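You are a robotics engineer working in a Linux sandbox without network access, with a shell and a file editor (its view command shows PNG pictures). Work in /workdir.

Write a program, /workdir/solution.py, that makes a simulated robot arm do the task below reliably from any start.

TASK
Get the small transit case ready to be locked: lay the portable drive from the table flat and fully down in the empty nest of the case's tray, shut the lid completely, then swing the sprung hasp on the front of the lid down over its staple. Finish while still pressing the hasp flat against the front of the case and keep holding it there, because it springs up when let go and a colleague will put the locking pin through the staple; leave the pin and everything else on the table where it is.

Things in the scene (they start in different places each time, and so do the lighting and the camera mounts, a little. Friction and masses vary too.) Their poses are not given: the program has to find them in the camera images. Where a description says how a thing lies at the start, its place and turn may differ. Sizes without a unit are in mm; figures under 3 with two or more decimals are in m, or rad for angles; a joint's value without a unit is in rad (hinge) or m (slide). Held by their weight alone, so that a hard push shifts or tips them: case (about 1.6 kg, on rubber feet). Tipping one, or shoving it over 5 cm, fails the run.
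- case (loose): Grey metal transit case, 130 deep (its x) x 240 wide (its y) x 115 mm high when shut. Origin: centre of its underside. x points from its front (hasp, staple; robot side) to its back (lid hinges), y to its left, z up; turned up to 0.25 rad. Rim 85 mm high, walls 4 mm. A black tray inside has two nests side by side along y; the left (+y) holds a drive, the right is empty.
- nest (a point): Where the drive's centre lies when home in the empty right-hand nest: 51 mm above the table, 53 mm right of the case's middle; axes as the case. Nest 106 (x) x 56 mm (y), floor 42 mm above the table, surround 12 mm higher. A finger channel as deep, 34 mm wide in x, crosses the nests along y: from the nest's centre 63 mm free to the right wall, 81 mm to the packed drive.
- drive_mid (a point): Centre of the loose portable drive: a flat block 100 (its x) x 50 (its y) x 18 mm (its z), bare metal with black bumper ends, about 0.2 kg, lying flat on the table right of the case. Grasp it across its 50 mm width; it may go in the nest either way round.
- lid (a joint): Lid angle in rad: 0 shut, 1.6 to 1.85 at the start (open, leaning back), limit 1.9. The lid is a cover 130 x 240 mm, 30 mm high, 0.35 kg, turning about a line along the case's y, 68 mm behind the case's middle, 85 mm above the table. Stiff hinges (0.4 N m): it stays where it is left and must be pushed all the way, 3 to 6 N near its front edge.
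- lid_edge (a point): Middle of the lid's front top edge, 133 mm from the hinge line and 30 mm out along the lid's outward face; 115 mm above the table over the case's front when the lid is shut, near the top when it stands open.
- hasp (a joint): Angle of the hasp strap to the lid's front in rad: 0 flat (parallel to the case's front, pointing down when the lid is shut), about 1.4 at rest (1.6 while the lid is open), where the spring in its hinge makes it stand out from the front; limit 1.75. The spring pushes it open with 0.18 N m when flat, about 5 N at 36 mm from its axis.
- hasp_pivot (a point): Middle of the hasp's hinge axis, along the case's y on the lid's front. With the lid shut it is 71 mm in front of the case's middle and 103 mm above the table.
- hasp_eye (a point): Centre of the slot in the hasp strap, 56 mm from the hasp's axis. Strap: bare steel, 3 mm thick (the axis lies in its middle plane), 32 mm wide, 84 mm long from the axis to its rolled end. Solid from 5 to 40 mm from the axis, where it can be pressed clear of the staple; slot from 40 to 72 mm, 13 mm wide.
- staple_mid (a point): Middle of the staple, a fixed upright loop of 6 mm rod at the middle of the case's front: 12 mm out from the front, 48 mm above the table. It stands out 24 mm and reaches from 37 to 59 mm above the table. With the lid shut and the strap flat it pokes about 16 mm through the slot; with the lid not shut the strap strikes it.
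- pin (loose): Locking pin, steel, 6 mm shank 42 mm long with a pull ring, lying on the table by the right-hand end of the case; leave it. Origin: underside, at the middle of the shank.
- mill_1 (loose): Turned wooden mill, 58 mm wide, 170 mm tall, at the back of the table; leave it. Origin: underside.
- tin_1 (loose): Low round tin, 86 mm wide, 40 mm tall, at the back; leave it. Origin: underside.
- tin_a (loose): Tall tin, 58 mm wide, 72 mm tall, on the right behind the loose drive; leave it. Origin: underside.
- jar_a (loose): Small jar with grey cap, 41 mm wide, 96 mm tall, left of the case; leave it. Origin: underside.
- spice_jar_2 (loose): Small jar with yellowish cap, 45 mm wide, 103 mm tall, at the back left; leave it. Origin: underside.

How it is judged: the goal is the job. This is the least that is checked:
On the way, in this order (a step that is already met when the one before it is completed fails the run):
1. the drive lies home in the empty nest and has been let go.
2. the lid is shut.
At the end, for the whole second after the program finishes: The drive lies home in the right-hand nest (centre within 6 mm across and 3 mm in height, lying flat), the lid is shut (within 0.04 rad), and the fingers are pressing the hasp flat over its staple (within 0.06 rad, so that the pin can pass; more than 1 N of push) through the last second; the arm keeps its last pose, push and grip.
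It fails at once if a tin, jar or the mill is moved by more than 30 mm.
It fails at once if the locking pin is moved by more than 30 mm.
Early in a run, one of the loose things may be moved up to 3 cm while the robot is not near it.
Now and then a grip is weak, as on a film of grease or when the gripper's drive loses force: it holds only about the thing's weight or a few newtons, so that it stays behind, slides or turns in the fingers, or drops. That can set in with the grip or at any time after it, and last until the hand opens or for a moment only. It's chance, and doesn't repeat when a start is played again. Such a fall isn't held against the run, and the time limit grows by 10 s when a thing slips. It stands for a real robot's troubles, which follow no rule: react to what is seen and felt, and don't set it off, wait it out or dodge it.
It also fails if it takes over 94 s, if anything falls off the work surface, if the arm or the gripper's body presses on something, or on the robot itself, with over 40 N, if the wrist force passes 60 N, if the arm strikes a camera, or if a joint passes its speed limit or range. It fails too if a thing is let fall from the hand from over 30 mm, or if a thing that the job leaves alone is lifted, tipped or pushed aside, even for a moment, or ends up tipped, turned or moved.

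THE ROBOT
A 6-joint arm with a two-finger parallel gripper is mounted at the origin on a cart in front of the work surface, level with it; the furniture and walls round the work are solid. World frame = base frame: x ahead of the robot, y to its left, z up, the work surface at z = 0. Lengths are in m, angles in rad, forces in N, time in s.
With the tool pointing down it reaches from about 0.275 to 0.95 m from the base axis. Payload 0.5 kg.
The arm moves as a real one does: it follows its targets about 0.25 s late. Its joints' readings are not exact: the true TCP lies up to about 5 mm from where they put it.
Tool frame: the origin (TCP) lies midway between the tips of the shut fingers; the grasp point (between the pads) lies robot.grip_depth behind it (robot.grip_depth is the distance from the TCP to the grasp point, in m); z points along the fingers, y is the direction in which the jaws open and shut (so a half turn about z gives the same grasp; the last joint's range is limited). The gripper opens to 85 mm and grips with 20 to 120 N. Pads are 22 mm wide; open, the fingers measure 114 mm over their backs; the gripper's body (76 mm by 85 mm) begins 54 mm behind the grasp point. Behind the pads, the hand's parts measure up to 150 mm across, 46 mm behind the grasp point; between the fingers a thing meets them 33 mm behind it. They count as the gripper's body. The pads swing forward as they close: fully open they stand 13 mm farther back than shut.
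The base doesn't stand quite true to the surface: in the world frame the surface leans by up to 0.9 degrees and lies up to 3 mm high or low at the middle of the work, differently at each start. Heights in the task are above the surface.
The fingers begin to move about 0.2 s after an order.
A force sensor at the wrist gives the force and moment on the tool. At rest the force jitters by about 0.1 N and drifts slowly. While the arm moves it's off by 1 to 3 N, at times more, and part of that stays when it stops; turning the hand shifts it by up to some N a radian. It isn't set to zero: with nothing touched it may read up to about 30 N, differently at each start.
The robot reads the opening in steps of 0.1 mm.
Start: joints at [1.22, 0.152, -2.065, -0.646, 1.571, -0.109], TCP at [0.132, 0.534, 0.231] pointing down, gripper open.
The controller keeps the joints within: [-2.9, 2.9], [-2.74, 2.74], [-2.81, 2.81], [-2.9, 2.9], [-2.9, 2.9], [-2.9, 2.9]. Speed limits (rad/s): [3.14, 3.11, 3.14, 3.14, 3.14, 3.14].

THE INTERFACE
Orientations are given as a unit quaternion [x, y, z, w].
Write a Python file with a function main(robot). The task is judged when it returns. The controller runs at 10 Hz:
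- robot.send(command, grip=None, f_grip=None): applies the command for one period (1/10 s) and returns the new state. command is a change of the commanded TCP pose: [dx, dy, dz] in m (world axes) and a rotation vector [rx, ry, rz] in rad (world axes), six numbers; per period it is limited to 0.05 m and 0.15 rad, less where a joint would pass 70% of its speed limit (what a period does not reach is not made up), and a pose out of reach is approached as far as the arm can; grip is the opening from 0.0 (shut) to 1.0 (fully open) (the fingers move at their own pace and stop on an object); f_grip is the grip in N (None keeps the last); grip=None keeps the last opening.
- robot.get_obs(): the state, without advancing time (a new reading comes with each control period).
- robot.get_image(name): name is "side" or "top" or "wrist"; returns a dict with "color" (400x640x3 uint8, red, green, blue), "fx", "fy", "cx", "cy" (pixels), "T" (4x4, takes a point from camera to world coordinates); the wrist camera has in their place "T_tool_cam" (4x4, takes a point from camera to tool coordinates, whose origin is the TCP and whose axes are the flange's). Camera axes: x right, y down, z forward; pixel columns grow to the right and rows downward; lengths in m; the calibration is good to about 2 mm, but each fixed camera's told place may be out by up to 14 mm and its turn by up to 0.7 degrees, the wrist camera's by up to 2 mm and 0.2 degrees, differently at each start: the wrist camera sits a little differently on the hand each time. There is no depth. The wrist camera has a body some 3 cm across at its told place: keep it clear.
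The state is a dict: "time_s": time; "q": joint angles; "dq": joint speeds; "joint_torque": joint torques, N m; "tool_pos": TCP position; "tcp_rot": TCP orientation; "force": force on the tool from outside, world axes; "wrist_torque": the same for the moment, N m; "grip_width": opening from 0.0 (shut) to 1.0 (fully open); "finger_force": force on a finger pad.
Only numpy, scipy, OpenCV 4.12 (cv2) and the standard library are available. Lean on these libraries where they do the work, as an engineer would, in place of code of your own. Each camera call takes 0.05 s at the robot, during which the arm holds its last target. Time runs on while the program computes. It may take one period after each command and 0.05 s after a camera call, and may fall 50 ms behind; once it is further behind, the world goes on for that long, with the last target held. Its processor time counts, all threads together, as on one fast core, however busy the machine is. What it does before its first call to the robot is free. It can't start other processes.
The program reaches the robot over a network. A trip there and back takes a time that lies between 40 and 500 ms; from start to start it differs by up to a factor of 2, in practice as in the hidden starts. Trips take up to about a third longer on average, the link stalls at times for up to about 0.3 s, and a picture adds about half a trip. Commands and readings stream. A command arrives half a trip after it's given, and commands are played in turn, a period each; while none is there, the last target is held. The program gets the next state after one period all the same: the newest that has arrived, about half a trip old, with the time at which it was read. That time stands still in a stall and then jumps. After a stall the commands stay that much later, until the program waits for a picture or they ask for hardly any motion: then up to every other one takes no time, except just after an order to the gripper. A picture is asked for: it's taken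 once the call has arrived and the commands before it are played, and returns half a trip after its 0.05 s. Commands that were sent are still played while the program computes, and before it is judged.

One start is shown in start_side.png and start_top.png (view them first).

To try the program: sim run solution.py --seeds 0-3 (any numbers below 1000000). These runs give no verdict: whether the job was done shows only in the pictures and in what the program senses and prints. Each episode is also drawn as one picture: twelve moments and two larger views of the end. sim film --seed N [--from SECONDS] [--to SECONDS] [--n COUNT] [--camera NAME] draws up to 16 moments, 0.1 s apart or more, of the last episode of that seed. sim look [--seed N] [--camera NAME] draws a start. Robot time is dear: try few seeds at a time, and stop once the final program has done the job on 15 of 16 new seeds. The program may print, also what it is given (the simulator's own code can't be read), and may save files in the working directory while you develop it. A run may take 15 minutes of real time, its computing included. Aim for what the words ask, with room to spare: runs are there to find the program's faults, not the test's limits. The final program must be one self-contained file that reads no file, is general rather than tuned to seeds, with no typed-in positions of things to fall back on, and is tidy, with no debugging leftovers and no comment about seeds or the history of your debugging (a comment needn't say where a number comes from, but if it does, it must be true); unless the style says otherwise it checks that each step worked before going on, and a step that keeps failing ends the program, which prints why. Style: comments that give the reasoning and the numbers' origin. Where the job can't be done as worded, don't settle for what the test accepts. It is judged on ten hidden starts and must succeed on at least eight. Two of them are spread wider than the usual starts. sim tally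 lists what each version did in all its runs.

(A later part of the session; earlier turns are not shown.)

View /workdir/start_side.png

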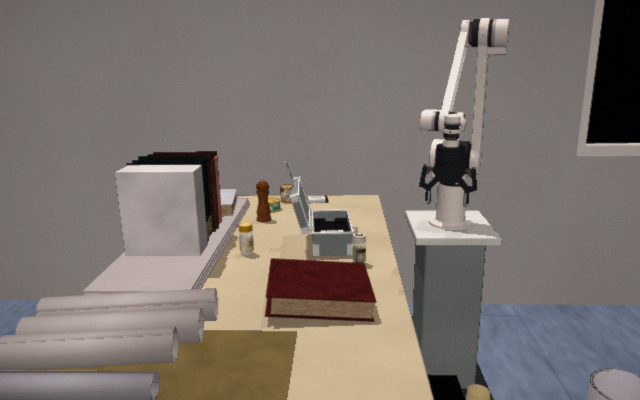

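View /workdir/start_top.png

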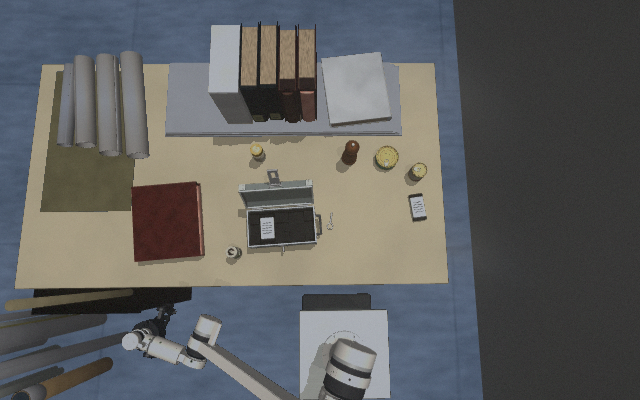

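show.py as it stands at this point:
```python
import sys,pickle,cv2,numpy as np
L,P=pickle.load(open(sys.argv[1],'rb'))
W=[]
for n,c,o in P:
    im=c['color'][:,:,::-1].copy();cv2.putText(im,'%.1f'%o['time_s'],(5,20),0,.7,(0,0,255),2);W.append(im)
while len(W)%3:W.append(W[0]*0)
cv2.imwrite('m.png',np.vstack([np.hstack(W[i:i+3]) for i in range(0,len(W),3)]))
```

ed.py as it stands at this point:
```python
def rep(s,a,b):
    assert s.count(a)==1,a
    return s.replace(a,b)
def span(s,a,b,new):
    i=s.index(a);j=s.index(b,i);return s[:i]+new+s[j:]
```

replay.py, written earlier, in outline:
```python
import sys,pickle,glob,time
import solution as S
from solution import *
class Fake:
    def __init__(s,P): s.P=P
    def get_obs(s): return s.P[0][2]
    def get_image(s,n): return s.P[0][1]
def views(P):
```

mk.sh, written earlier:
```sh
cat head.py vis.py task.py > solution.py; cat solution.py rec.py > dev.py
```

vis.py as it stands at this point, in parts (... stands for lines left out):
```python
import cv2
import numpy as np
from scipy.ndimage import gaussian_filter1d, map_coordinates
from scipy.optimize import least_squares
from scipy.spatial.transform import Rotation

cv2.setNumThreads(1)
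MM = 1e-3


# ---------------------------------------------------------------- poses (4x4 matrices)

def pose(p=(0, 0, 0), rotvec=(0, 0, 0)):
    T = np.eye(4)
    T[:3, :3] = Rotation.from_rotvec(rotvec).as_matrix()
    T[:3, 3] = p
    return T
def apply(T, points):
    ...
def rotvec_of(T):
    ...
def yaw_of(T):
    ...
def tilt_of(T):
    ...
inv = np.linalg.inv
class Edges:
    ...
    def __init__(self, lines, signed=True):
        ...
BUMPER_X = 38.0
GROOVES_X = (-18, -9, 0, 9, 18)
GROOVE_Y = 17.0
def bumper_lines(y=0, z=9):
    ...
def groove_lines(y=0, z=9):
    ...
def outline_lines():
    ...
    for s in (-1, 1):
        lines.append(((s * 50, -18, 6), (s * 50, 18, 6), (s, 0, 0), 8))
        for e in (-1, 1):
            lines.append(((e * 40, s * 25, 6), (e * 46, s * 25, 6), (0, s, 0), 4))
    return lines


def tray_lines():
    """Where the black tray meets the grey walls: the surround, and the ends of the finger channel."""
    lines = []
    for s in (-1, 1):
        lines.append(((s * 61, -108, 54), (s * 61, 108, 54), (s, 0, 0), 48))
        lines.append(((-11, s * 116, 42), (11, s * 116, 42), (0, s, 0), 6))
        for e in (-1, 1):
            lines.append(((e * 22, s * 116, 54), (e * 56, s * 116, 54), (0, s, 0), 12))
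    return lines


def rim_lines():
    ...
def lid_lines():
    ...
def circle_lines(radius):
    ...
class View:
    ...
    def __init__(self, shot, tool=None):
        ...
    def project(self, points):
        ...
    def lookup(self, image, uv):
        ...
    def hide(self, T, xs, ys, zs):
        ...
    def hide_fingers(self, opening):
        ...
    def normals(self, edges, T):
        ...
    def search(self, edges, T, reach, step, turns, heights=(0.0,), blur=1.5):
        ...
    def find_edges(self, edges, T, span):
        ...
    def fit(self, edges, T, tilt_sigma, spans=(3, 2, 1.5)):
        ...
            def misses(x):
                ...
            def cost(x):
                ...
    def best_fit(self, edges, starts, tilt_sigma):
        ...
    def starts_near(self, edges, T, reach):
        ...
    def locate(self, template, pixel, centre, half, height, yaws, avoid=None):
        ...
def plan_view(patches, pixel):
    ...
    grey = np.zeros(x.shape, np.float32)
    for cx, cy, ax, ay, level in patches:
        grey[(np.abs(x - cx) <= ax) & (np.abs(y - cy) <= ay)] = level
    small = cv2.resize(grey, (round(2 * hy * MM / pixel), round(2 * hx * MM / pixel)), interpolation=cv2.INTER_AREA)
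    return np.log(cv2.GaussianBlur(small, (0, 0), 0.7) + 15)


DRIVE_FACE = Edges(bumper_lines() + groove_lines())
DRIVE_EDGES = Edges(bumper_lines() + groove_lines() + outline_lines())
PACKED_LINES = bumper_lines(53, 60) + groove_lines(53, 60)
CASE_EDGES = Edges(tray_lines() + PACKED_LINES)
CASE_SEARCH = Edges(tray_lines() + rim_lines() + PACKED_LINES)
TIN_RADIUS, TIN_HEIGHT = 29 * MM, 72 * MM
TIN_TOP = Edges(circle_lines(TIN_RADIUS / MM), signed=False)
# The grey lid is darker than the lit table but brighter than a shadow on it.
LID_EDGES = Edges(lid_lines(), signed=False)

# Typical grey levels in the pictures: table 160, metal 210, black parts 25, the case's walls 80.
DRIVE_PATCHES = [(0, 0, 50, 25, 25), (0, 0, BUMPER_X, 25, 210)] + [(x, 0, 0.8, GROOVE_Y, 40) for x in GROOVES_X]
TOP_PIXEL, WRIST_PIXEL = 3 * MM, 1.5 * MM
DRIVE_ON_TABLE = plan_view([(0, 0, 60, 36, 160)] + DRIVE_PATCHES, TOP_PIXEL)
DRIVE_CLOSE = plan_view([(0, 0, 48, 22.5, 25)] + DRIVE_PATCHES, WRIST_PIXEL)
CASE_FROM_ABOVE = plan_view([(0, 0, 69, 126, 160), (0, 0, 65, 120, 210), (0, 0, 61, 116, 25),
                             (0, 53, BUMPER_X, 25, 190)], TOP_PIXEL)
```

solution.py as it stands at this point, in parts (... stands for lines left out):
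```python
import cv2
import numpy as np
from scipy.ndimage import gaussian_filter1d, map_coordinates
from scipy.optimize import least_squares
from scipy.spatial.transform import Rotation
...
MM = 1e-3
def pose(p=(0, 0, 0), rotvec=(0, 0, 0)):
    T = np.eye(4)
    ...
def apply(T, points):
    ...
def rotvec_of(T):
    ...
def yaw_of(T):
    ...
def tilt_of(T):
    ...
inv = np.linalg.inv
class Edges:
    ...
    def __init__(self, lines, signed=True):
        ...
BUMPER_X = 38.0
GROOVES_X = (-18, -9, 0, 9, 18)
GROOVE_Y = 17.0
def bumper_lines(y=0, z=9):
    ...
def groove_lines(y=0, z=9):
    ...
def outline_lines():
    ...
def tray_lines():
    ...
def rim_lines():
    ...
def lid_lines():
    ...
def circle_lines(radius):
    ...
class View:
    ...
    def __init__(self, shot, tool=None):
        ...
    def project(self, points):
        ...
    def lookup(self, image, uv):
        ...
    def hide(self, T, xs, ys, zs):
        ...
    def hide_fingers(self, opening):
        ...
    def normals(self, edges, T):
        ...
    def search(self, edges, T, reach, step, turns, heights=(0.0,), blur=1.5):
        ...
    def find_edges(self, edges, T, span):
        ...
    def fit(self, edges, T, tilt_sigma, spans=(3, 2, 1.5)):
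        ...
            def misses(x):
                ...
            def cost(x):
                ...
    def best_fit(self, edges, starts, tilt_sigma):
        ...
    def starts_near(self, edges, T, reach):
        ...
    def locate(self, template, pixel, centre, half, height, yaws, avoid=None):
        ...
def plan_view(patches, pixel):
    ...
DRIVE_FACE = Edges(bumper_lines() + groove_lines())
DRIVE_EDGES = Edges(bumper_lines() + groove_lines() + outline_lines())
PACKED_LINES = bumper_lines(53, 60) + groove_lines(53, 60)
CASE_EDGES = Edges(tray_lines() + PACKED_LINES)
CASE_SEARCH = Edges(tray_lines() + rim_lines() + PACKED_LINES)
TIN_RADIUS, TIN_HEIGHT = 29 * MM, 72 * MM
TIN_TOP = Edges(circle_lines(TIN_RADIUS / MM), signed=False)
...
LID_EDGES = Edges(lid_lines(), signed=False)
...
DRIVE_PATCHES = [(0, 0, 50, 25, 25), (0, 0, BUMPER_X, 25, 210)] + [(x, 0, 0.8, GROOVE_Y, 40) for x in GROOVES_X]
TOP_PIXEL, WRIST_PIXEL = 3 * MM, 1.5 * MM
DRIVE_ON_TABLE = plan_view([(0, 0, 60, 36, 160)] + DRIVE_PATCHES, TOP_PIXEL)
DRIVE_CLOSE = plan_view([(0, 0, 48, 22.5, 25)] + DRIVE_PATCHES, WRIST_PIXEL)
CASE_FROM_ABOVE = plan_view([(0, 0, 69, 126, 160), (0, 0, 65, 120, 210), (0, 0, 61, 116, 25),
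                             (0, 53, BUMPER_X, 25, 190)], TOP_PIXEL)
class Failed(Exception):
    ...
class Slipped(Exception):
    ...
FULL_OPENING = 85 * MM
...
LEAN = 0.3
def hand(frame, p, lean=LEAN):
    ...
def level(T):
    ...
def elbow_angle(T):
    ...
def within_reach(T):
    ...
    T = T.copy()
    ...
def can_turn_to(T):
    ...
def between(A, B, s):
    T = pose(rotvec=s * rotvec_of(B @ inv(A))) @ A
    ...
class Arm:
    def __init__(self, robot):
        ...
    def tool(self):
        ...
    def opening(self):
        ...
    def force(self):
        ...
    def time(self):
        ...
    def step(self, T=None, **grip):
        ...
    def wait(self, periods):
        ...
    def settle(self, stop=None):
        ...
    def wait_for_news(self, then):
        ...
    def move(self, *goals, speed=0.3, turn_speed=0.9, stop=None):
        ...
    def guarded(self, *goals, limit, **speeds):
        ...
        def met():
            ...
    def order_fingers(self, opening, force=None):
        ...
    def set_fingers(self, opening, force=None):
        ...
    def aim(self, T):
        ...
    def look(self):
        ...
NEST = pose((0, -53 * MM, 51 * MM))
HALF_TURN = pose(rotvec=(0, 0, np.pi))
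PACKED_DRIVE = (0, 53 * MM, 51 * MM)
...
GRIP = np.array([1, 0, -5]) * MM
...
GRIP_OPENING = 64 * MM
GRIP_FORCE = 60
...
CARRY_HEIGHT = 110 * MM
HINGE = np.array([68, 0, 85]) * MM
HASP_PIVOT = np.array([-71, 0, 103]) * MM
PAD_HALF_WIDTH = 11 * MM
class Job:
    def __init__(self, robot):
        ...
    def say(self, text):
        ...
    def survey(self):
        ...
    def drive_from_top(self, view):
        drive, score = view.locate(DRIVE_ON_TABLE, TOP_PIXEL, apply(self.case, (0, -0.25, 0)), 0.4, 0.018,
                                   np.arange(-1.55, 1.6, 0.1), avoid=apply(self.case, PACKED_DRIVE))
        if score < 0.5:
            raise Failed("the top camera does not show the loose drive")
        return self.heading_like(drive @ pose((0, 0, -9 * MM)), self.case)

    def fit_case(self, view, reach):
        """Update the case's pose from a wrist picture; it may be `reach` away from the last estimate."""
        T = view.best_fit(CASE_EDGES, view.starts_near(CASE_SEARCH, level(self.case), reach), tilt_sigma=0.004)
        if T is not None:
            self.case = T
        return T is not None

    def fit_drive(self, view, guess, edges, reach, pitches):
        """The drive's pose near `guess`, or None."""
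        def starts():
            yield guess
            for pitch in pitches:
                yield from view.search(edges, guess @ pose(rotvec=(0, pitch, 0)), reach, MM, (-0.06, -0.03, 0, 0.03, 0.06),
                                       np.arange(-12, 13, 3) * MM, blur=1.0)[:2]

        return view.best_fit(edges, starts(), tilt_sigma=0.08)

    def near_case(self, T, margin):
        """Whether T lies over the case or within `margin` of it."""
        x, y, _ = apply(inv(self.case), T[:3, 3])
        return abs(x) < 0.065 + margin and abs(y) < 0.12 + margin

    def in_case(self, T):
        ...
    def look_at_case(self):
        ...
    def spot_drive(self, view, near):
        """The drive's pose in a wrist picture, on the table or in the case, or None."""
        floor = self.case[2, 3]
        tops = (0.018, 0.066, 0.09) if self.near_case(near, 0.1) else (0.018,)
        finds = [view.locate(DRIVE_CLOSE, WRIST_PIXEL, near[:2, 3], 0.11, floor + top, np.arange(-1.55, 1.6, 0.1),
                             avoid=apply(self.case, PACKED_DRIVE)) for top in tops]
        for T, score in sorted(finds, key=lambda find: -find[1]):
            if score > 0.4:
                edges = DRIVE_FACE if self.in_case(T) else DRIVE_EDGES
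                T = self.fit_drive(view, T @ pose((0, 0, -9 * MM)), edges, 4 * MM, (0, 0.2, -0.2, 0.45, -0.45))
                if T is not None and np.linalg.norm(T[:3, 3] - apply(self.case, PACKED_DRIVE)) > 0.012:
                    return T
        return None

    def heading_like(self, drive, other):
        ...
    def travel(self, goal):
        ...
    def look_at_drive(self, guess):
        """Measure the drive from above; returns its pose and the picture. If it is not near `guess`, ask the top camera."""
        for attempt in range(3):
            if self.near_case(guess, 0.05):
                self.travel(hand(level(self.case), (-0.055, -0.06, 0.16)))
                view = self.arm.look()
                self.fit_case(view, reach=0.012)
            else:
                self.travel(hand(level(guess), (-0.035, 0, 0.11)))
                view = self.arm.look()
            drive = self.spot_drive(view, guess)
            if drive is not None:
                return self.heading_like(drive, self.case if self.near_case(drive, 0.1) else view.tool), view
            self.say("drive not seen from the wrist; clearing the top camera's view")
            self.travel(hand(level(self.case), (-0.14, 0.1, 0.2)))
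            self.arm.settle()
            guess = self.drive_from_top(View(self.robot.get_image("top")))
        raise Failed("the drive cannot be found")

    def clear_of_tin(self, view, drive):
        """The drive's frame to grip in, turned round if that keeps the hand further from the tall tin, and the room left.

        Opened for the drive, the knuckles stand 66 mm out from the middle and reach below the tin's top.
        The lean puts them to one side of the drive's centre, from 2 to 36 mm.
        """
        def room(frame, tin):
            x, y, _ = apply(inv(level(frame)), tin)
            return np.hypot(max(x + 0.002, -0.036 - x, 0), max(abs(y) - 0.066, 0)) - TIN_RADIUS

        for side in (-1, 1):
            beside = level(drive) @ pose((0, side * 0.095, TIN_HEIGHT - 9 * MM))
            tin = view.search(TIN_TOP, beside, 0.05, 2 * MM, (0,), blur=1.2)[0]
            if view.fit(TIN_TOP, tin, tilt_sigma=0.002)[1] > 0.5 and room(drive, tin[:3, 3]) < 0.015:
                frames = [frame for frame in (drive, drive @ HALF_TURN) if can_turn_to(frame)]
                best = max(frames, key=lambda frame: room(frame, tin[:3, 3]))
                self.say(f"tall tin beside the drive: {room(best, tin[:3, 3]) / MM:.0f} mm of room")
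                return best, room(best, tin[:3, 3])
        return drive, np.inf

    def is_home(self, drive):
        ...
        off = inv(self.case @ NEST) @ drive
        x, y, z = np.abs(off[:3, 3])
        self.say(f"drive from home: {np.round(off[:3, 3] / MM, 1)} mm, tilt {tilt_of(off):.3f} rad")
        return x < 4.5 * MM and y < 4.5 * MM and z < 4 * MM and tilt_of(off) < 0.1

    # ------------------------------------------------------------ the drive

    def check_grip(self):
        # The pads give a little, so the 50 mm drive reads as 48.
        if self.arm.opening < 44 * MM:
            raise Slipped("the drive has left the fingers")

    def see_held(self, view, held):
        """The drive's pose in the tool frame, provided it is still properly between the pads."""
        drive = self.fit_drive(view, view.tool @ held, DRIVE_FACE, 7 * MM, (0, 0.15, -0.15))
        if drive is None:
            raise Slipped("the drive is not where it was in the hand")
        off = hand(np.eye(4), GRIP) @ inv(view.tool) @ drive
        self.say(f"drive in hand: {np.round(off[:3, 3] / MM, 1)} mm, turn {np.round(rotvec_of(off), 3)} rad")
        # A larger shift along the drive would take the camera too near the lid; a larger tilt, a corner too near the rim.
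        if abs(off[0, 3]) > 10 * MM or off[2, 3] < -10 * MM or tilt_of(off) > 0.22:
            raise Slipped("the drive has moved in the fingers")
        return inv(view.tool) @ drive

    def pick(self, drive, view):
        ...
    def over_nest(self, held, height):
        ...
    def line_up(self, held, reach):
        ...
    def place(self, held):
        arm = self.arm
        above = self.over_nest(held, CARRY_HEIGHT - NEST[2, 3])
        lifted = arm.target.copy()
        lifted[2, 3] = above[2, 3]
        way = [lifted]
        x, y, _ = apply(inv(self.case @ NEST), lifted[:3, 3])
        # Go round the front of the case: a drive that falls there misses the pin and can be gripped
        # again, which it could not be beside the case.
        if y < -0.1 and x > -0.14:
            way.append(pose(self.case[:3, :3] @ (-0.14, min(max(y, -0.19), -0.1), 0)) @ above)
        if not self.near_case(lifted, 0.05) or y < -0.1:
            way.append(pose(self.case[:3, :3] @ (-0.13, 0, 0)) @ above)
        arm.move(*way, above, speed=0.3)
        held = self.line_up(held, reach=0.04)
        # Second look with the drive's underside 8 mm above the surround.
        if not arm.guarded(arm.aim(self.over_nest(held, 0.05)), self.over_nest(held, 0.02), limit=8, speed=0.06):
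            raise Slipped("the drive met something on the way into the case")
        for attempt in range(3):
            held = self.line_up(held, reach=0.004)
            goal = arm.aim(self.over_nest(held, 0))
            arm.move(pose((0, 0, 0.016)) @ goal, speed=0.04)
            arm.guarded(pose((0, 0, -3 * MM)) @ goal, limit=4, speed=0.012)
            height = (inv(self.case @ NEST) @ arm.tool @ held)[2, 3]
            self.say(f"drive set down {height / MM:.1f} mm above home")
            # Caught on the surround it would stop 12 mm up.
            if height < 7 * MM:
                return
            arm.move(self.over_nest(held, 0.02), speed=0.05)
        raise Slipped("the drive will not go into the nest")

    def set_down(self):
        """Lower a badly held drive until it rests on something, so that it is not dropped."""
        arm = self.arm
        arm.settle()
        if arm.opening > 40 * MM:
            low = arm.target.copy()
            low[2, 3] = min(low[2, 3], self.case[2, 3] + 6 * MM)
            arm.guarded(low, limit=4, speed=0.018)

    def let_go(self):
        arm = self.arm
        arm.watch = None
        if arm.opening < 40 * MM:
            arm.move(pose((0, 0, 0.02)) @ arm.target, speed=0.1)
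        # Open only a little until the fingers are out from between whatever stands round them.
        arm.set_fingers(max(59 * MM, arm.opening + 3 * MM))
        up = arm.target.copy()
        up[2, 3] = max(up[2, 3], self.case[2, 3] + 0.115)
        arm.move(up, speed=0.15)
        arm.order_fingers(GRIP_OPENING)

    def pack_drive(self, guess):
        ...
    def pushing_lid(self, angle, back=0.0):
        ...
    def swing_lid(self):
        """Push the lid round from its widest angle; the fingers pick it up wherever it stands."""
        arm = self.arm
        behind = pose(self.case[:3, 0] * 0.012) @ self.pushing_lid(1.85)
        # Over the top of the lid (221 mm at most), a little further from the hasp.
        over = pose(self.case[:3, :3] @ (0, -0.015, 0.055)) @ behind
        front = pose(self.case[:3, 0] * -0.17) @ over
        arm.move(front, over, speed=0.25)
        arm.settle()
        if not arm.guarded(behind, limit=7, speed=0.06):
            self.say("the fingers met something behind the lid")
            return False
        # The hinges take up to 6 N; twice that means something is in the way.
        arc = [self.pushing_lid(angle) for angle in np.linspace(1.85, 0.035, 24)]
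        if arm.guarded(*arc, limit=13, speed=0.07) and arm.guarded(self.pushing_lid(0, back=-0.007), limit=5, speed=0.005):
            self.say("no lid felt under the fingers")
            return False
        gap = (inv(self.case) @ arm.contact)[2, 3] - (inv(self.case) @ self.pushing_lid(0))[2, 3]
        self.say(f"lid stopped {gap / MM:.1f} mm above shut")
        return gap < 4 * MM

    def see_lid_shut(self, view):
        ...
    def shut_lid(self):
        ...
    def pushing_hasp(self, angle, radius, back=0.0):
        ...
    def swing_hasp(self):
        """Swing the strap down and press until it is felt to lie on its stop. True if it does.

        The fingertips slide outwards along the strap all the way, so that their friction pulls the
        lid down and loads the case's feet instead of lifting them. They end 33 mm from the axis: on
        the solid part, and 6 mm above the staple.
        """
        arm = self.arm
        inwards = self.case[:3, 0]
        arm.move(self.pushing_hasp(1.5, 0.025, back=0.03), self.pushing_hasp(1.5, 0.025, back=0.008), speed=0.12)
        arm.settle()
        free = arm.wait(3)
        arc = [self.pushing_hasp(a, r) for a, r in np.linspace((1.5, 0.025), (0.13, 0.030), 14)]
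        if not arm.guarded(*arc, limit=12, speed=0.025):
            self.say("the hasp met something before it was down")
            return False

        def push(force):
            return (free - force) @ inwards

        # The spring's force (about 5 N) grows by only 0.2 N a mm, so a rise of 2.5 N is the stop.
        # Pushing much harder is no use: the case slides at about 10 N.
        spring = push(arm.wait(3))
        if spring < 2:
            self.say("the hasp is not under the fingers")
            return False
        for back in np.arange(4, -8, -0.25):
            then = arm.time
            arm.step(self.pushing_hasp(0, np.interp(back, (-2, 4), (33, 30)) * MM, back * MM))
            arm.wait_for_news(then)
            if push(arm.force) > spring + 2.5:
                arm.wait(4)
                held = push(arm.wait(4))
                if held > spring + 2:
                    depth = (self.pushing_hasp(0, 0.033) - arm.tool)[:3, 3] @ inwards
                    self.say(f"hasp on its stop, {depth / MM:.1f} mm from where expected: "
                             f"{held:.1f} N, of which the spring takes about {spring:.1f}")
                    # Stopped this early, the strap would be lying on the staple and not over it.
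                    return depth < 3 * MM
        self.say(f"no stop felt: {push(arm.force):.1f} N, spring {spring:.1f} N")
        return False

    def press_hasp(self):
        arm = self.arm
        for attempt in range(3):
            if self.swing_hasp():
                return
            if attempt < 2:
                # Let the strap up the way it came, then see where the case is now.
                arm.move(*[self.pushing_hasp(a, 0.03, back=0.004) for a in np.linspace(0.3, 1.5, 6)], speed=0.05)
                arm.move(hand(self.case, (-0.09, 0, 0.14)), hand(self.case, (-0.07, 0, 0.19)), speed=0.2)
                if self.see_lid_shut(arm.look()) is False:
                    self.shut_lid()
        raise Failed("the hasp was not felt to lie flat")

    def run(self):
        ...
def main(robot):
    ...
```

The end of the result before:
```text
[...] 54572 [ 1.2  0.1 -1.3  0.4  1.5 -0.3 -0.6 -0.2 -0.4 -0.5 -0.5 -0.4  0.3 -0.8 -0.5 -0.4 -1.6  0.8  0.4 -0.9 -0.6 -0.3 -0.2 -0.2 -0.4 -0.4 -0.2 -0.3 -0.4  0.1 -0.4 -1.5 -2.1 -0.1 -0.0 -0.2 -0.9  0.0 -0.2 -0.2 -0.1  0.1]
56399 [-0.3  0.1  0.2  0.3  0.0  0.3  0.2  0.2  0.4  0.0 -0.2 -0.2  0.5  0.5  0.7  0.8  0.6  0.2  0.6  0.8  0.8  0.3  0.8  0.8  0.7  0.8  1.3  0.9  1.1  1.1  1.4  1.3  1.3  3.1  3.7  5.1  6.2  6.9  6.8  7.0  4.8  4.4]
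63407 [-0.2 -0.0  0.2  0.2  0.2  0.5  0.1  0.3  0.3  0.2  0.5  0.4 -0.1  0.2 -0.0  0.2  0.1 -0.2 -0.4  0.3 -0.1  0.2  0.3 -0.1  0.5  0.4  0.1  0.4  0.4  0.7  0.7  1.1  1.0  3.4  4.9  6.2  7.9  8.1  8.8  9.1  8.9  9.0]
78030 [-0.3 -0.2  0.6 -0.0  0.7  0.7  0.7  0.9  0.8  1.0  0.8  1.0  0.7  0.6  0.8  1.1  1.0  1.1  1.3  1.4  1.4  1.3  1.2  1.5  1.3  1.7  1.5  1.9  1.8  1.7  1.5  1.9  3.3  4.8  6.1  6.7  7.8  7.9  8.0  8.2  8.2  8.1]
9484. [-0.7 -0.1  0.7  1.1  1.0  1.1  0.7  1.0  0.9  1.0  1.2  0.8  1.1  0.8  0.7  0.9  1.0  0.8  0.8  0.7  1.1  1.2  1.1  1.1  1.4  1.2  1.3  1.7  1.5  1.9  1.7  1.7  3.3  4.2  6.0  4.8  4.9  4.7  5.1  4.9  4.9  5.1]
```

```bash
cd /workdir; python3 show.py d/r28002.pkl; cp m.png m2.png; python3 show.py d/r54572.pkl
```

View /workdir/m2.png

View /workdir/m.png

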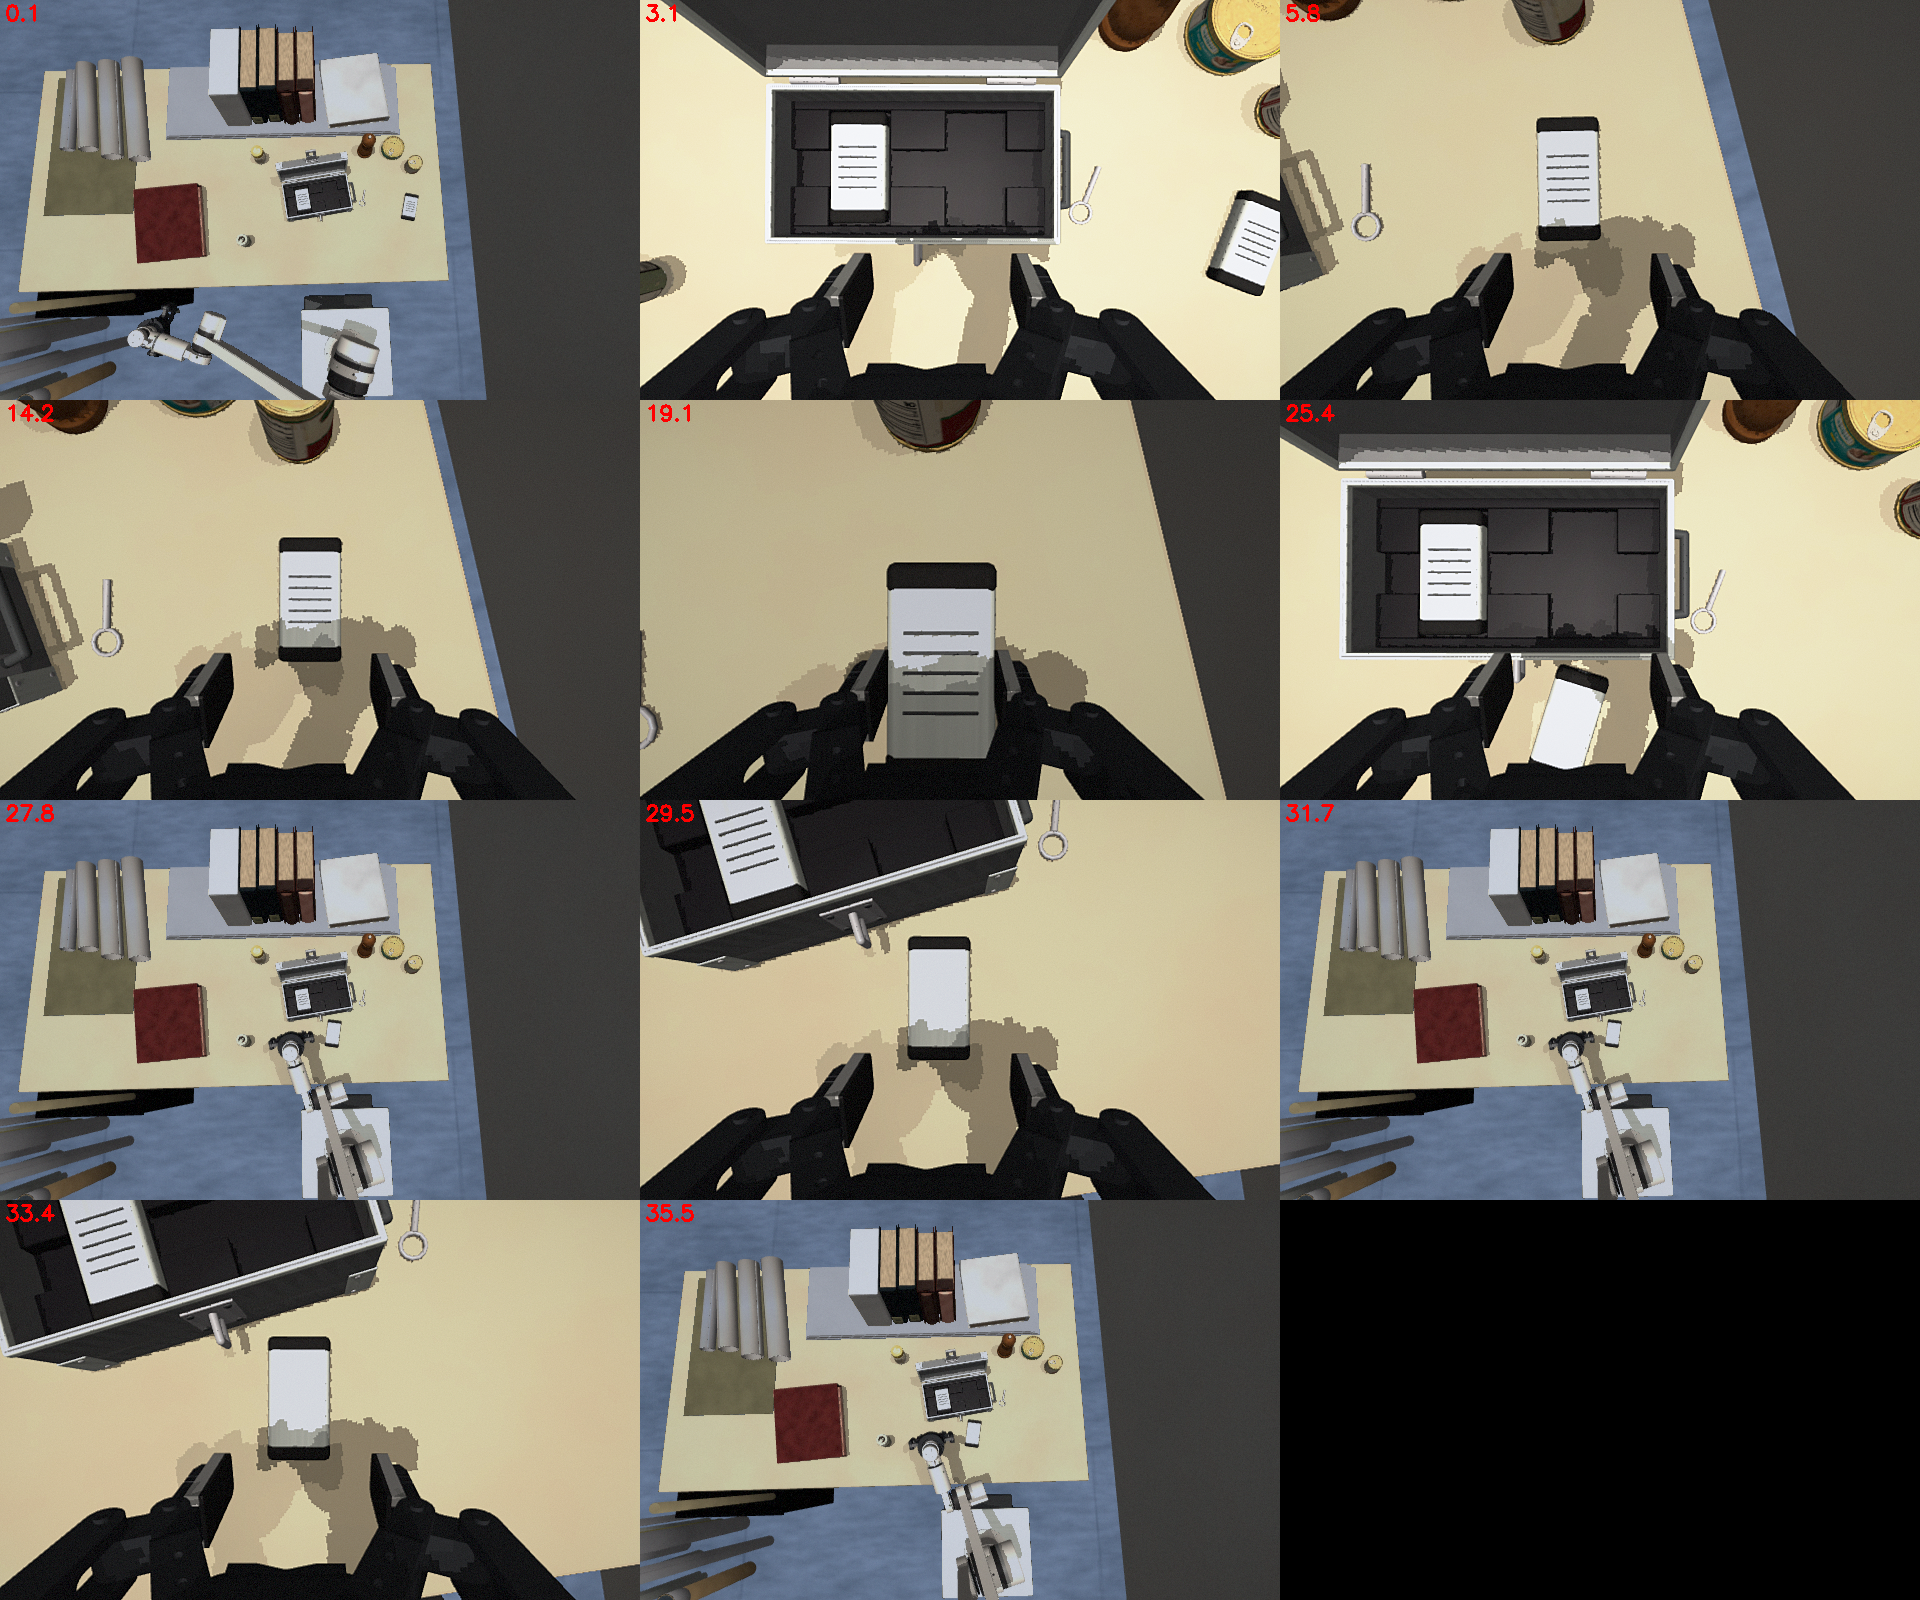

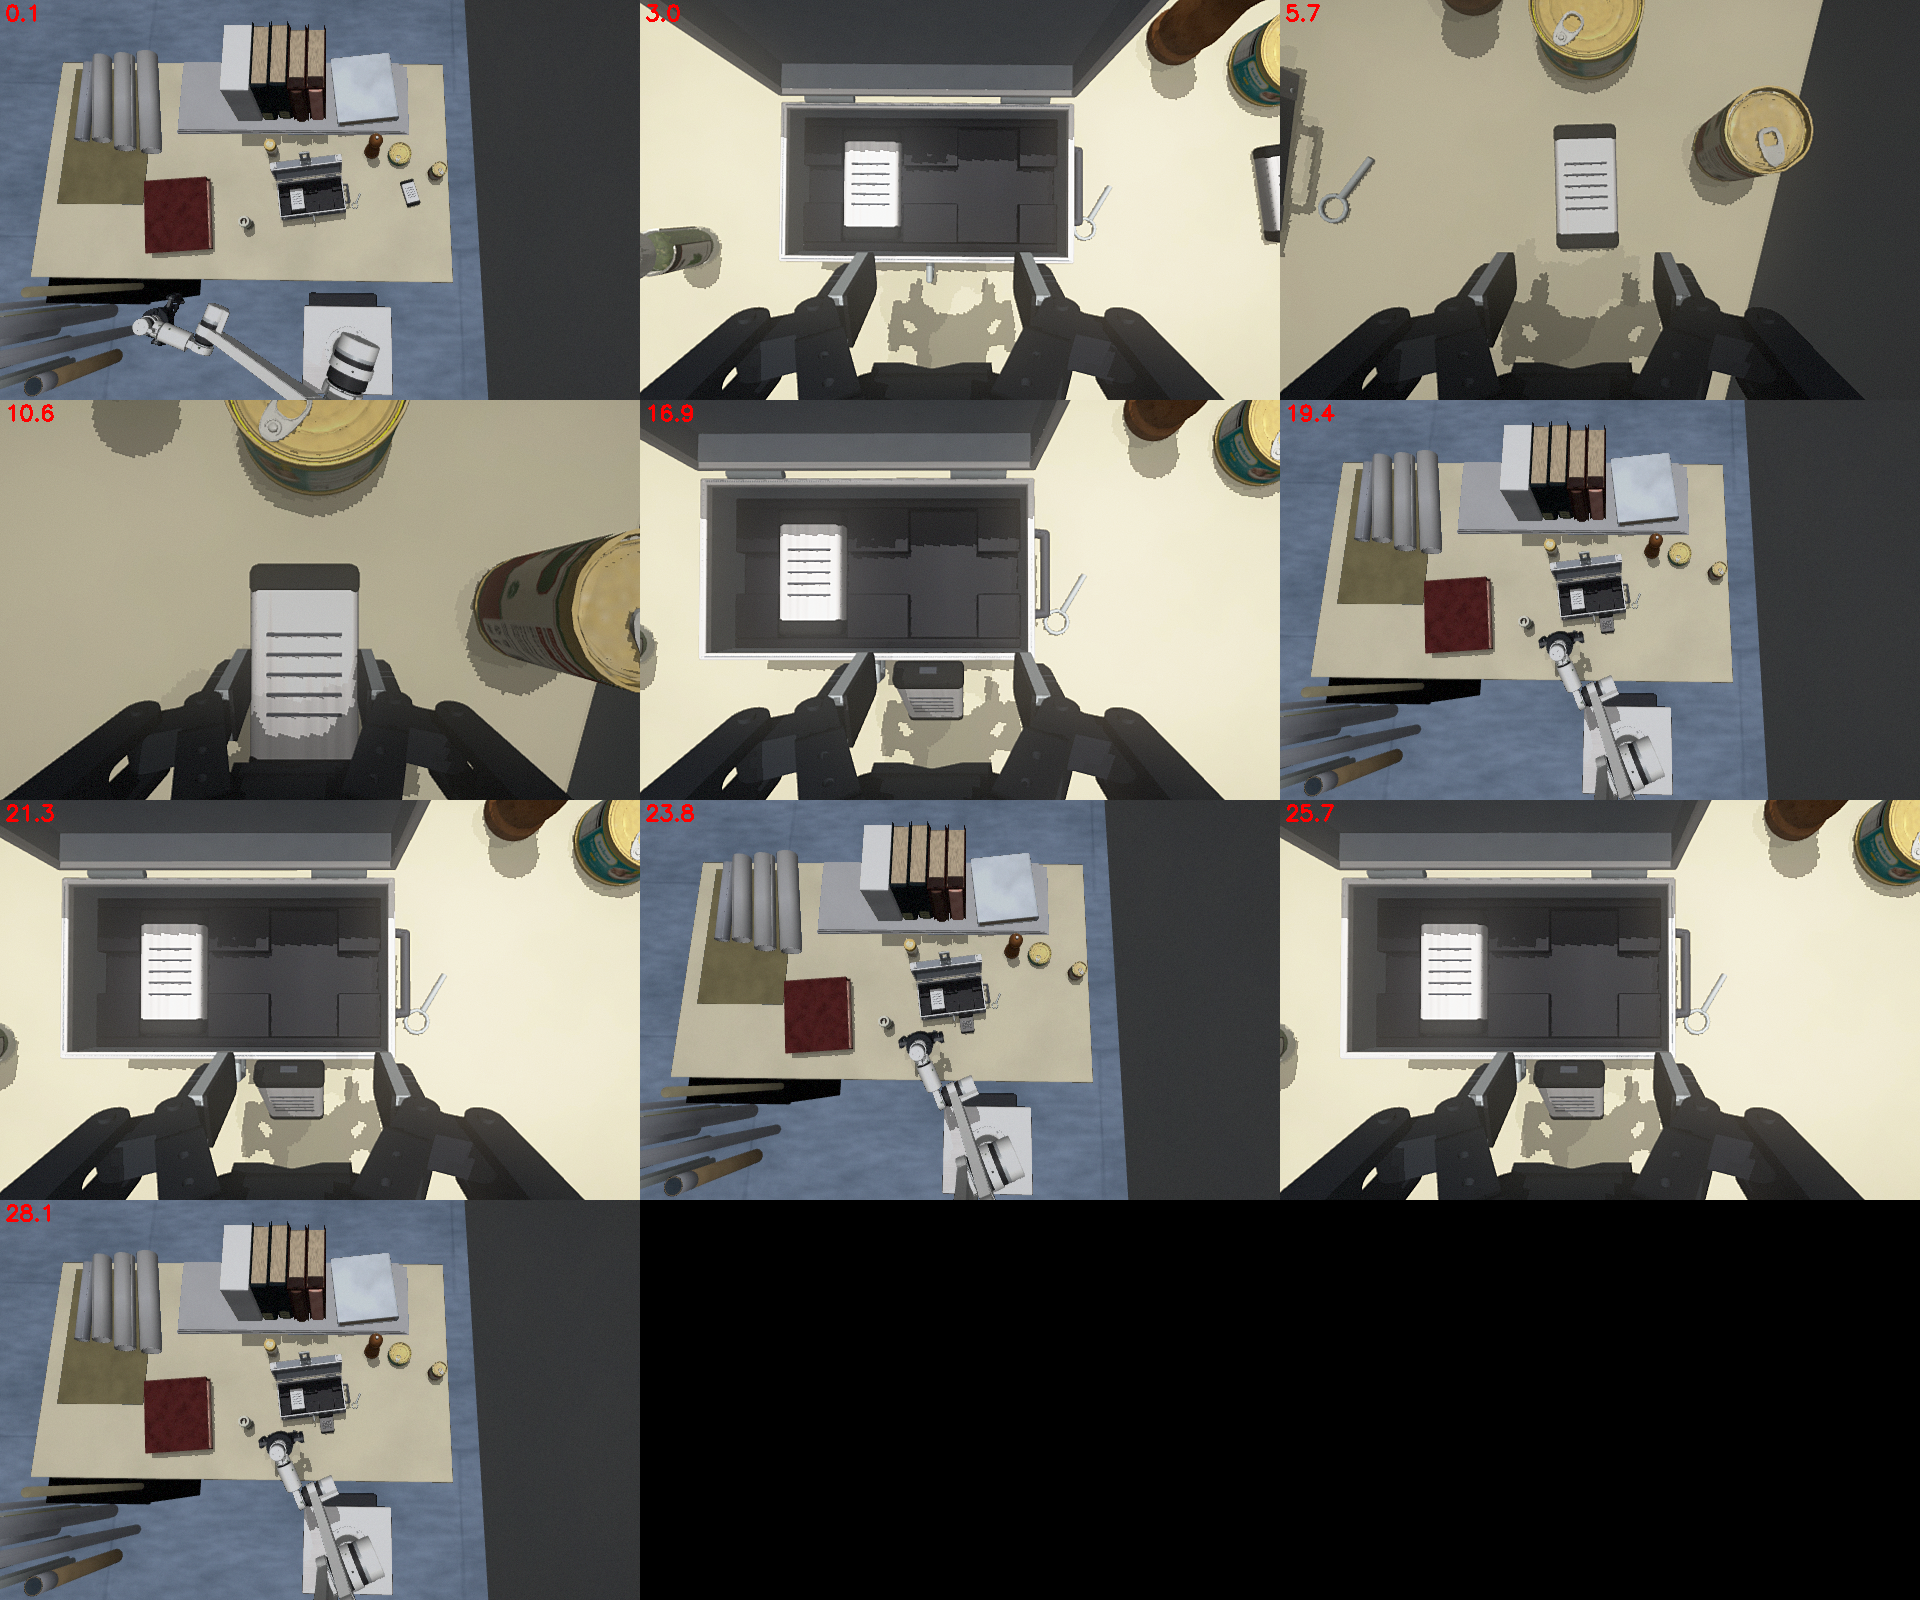

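```bash
cd /workdir; cat > head.py <<'E'
"""Pack the drive into the transit case, shut the lid and hold the hasp flat for the pin.

The top camera gives rough places. The wrist camera then measures the case and the drive by
fitting their edges, to about a millimetre. Contacts are approached slowly and ended by the wrist
force. Each step is checked and tried again if it did not work.

Sizes of the things and of the hand are those of the task description unless a comment says
otherwise. Poses are 4x4 matrices; lengths are in m, but in mm in the edge models and templates.
"""
E
python3 - <<'E'
from ed import *
s=open('vis.py').read()
s=rep(s,'def tray_lines','''def side_lines():
    """Long sides of the drive's bright middle, which show against the tray but not against the table."""
    return [((-33, s * 24.7, 6), (33, s * 24.7, 6), (0, -s, 0), 16) for s in (-1, 1)]


def tray_lines''')
s=span(s,'DRIVE_FACE = ','PACKED_LINES','''# Models of the drive, in the order they are tried. The plain ones are for a drive that has landed
# on its back, as its underside has no grooves.
DRIVE_MODELS = (Edges(bumper_lines() + groove_lines()),
                Edges(bumper_lines() + outline_lines()),
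                Edges(bumper_lines() + side_lines()))
DRIVE_ON_TABLE_MODEL = Edges(bumper_lines() + groove_lines() + outline_lines())
''')
s=s.replace("DRIVE_ON_TABLE = ","DRIVE_FROM_ABOVE = ")
s=span(s,'# Models of the drive','PACKED_LINES','''# The drive as seen against the table and against the tray. The second model of each is for a drive
# that has landed on its back, as its underside has no grooves.
DRIVE_OVER_TABLE = (Edges(bumper_lines() + outline_lines() + groove_lines()), Edges(bumper_lines() + outline_lines()))
DRIVE_OVER_TRAY = (Edges(bumper_lines() + groove_lines()), Edges(bumper_lines() + side_lines()))
''')
s=rep(s,"# ---------------------------------------------------------------- poses (4x4 matrices)","# ---------------------------------------------------------------- poses")
open('vis.py','w').write(s)
s=open('task.py').read()
s=s.replace("DRIVE_ON_TABLE,","DRIVE_FROM_ABOVE,")
s=span(s,'    def fit_drive(','    def near_case','''    def fit_drive(self, view, guess, reach, pitches):
        """The drive's pose near `guess`, or None."""
        def starts(edges):
            yield guess
            for pitch in pitches:
                yield from view.search(edges, guess @ pose(rotvec=(0, pitch, 0)), reach, MM, np.linspace(-0.06, 0.06, 5),
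                                       np.arange(-12, 13, 3) * MM, blur=1.0)[:2]

        for edges in DRIVE_OVER_TRAY if self.in_case(guess) else DRIVE_OVER_TABLE:
            drive = view.best_fit(edges, starts(edges), tilt_sigma=0.08)
            if drive is not None:
                return drive
        return None

''')
s=rep(s,"                edges = DRIVE_FACE if self.in_case(T) else DRIVE_EDGES\n","")
s=rep(s,"edges, 4 * MM, (0, 0.2","4 * MM, (0, 0.2")
s=rep(s,"DRIVE_FACE, 7 * MM","7 * MM")
s=rep(s,'''        floor = self.case[2, 3]
''','''        floor = self.case[2, 3]
        # Heights of its top: on the table, in or on the tray, across the rim.
''')
s=rep(s,'''        for attempt in range(3):
            if self.near_case(guess, 0.05):''','''        for attempt in range(3):
            if attempt:
                self.say("drive not seen from the wrist; clearing the top camera's view")
                self.travel(hand(level(self.case), (-0.14, 0.1, 0.2)))
                self.arm.settle()
                guess = self.drive_from_top(View(self.robot.get_image("top")))
            if self.near_case(guess, 0.05):''')
s=span(s,'''else view.tool), view
''','    def clear_of_tin','''else view.tool), view
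        raise Failed("the drive is not seen lying anywhere; it may be standing on an edge")

''')
s=rep(s,'''        arm.settle()
        if arm.opening > 40 * MM:
            low''','''        if self.holding() and arm.settle() and self.holding():
            low''')
s=rep(s,"        if arm.opening < 40 * MM:\n","        if not self.holding():\n            # The fingers have shut above the drive; opened there, they might sweep it aside.\n")
s=span(s,'    def check_grip(','    def see_held(','''    def holding(self):
        # The pads give a little, so the 50 mm drive reads as 48.
        return self.arm.opening > 44 * MM

    def check_grip(self):
        if not self.holding():
            raise Slipped("the drive has left the fingers")

''')
s=rep(s,"back=-0.007","back=-0.009")
s=rep(s,"(0.13, 0.030), 14)","(0.18, 0.030), 14)")
s=span(s,"        # The spring's force (about","    def press_hasp",'''        pushes = [push(arm.wait(3))]
        if pushes[0] < 2:
            self.say("the hasp is not under the fingers")
            return False
        # Measured: the spring's force (5 to 6 N) grows by some 0.3 N a mm, on the stop by 5 N a mm.
        # Pushing much harder is no use, as the case slides at 10 to 15 N.
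        for back in np.arange(5.5, -8, -0.25):
            then = arm.time
            arm.step(self.pushing_hasp(0, np.interp(back, (-2, 5.5), (33, 30)) * MM, back * MM))
            arm.wait_for_news(then)
            spring = np.median(pushes[-9:])
            pushes.append(push(arm.force))
            if pushes[-1] > spring + 2.2:
                arm.wait(4)
                held = push(arm.wait(4))
                if held > spring + 1.5:
                    short = (self.pushing_hasp(0, 0.033) - arm.tool)[:3, 3] @ inwards
                    self.say(f"hasp stopped {short / MM:.1f} mm short of where expected, "
                             f"pushed with {held:.1f} N against the spring's {spring:.1f} N")
                    # A strap that lay on the staple instead of over it would stop about 8 mm short.
                    return short < 4 * MM
        self.say(f"no stop felt behind the hasp, at {pushes[-1]:.1f} N")
        return False

''')
open('task.py','w').write(s)
E
sh mk.sh; python3 replay.py d/r35127.pkl d/r63407.pkl d/r9484.pkl d/r56399.pkl; cat > t7.py <<'E'
from replay import *
for f in ('28002','54572'):
    L,P=pickle.load(open(f'd/r{f}.pkl','rb'));J=Job(Fake(P));J.survey();V=list(views(P));J.fit_case(V[0][0],.06)
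    for v,o in V[-3:]:
        Q.clear();t=time.time();d=J.spot_drive(v,J.case@pose((-.1,-.05,0)));print(None if d is None else ((inv(J.case)@d)[:3,3]*1e3,rotvec_of(d)*1e3),max(Q,default=0),len(Q),time.time()-t)
# grooveless tray model against the grooved one
for f in ('35127','63407','78030','40489'):
    L,P=pickle.load(open(f'd/r{f}.pkl','rb'));J=Job(Fake(P));J.say=lambda t:0;J.survey();V=list(views(P));J.fit_case(V[0][0],.06)
    for v,o in V[-4:-1]:
        g=v.tool@inv(hand(np.eye(4),GRIP)) if o['grip_width']<.65 else J.case@NEST
        a=J.fit_drive(v,g,.007,(0,));b,q=v.fit(DRIVE_OVER_TRAY[1],a,.08);X=inv(a)@b;print(X[:3,3]*1e3,rotvec_of(X)*1e3,round(q,2))
E
python3 t7.py
```

```text
d/r35127.pkl
  case [0.0 0.0 0.0] [ 1.3 -1.8  0.0] [0.55, 0.96] tool yaw 3  0.28
       held [-0.3  0.8 -0.3] [ 12.9 -13.6   4.1] [0.99]
  case [-0.0 -0.1  0.6] [0.7 0.4 0.3] [0.95] tool yaw -6 held [-0.4  0.9 -0.6] [15.6 -7.1  4.4] [0.96] 0.01
  case [0.1 0.0 0.5] [ 2.0 -0.3  0.3] [0.93, 0.93] tool yaw -13 held [-0.5  0.9 -0.8] [14.7 -4.9  3.6] [0.99] 0.05
  case [0.0 0.1 0.3] [ 2.2 -2.4 -0.0] [0.97] tool yaw 0  0.01
d/r63407.pkl
  case [ 0.0 -0.0  0.0] [-3.9  0.1  0.0] [0.52, 0.99] tool yaw -10  0.27
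       held [-0.2  0.7 -0.3] [ 4.3 -9.1  0.3] [1.0]
  case [-0.0  0.3  0.9] [-4.8  2.0  0.2] [0.95] tool yaw 0 held [-0.3  0.6 -0.4] [-5.3 -3.5  3.0] [1.0] 0.01
  case [0.2 0.5 1.0] [-4.0  1.0  0.8] [0.98] tool yaw 1 held [-0.3  0.6 -0.5] [-4.7 -2.1  1.7] [1.0] 0.01
  case [-0.1  0.2  0.5] [-4.2  0.1  0.8] [0.97] tool yaw 1  0.01
d/r9484.pkl
  case [0.0 0.0 0.0] [-1.8  3.0  0.0] [0.61, 0.84, 0.84, 0.83, 0.82] tool yaw 12  0.39
       held [ 0.6  0.3 -0.5] [-1.4  5.9 -1.4] [1.0]
  case [-0.1  0.3 -0.0] [0.7 5.5 4.1] [0.99] tool yaw 0  0.01
  case [0.4 0.3 0.4] [2.2 3.2 4.8] [0.99] tool yaw 27 held [ 0.3  0.3 -0.1] [  5.7 139.5   0.1] [0.97] 0.01
  case [ 0.6 -0.1  0.3] [-1.9  3.2  4.5] [0.93] tool yaw 4 held [ 0.3  0.3 -0.2] [  8.1 141.8  -0.8] [0.97] 0.02
  case [0.5 0.3 0.4] [1.8 2.9 4.9] [0.99] tool yaw 4 held [ 0.3  0.3 -0.1] [  9.5 140.0  -0.7] [1.0] 0.01
  case [-0.0  0.2  0.4] [1.3 5.3 3.6] [0.97] tool yaw 5  0.01
d/r56399.pkl
  case [0.0 0.0 0.0] [-3.8 -1.2 -0.0] [0.52, 0.78, 0.77, 0.78, 0.77] tool yaw -0  0.39
       held [ 1.5  0.8 -0.1] [-4.8 -2.4  3.4] [1.0]
  case [-0.2 -0.3  0.4] [-4.5  1.4  2.5] [0.97] tool yaw -3 held [ 1.4  0.9 -0.5] [-9.6  6.5  2.4] [1.0] 0.01
  case [-0.2 -0.3  0.4] [-2.9  0.2  2.4] [0.99] tool yaw 2 held [ 1.3  0.9 -0.6] [-6.1  7.6  3.5] [1.0] 0.01
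  case [0.1 0.0 0.0] [-4.0 -1.6  1.6] [0.99] tool yaw 2  0.01
(array([-136.2,  -37.6,   15.3]), array([   2.1,   41.2, -151.1])) 0.79 22 0.359743595123291
(array([-138.4,  -37.6,   20.4]), array([  -6.3,  172.1, -156.9])) 0.82 22 0.47681713104248047
(array([-138.4,  -37.7,   19.1]), array([  -3.0,  148.9, -155.1])) 0.8 22 0.47895216941833496
(array([-100.3,  -79.6,   75.0]), array([  4.7, 167.9, 140.6])) 0.8 44 0.6999287605285645
(array([-99.2, -82.4,  78.8]), array([  5.4, 122.5, 142.0])) 0.78 44 0.6880519390106201
(array([-99.1, -84.3,  78.3]), array([  4.8, 123.7, 142.3])) 0.82 44 0.6787631511688232
[-0.2  0.1 -0.8] [ 1.3 22.8 -0.4] 1.0
[-0.0 -0.1 -0.2] [ 4.0  6.5 -1.8] 1.0
[ 0.1 -0.1 -0.2] [-50.9 -15.0  -1.1] 0.98
[-0.0  0.1 -0.0] [-0.3  0.4 -0.6] 1.0
[0.0 0.0 0.1] [ 0.1 -4.0 -0.3] 1.0
[ 0.1  0.3 -0.3] [ -5.6 -13.8   0.9] 1.0
[ 0.0 -0.0 -0.0] [ 4.8  2.6 -2.9] 1.0
[ 0.0 -0.0  0.0] [ 4.1  1.3 -2.7] 1.0
[-0.0  0.2  0.5] [7.2 7.7 0.6] 1.0
[-0.1  0.0 -0.5] [-2.6 14.8  1.1] 1.0
[-0.1 -0.1 -0.6] [-6.2 14.6  3.2] 1.0
[ 0.1  0.0 -0.0] [-28.3 -21.1   0.7] 1.0
```

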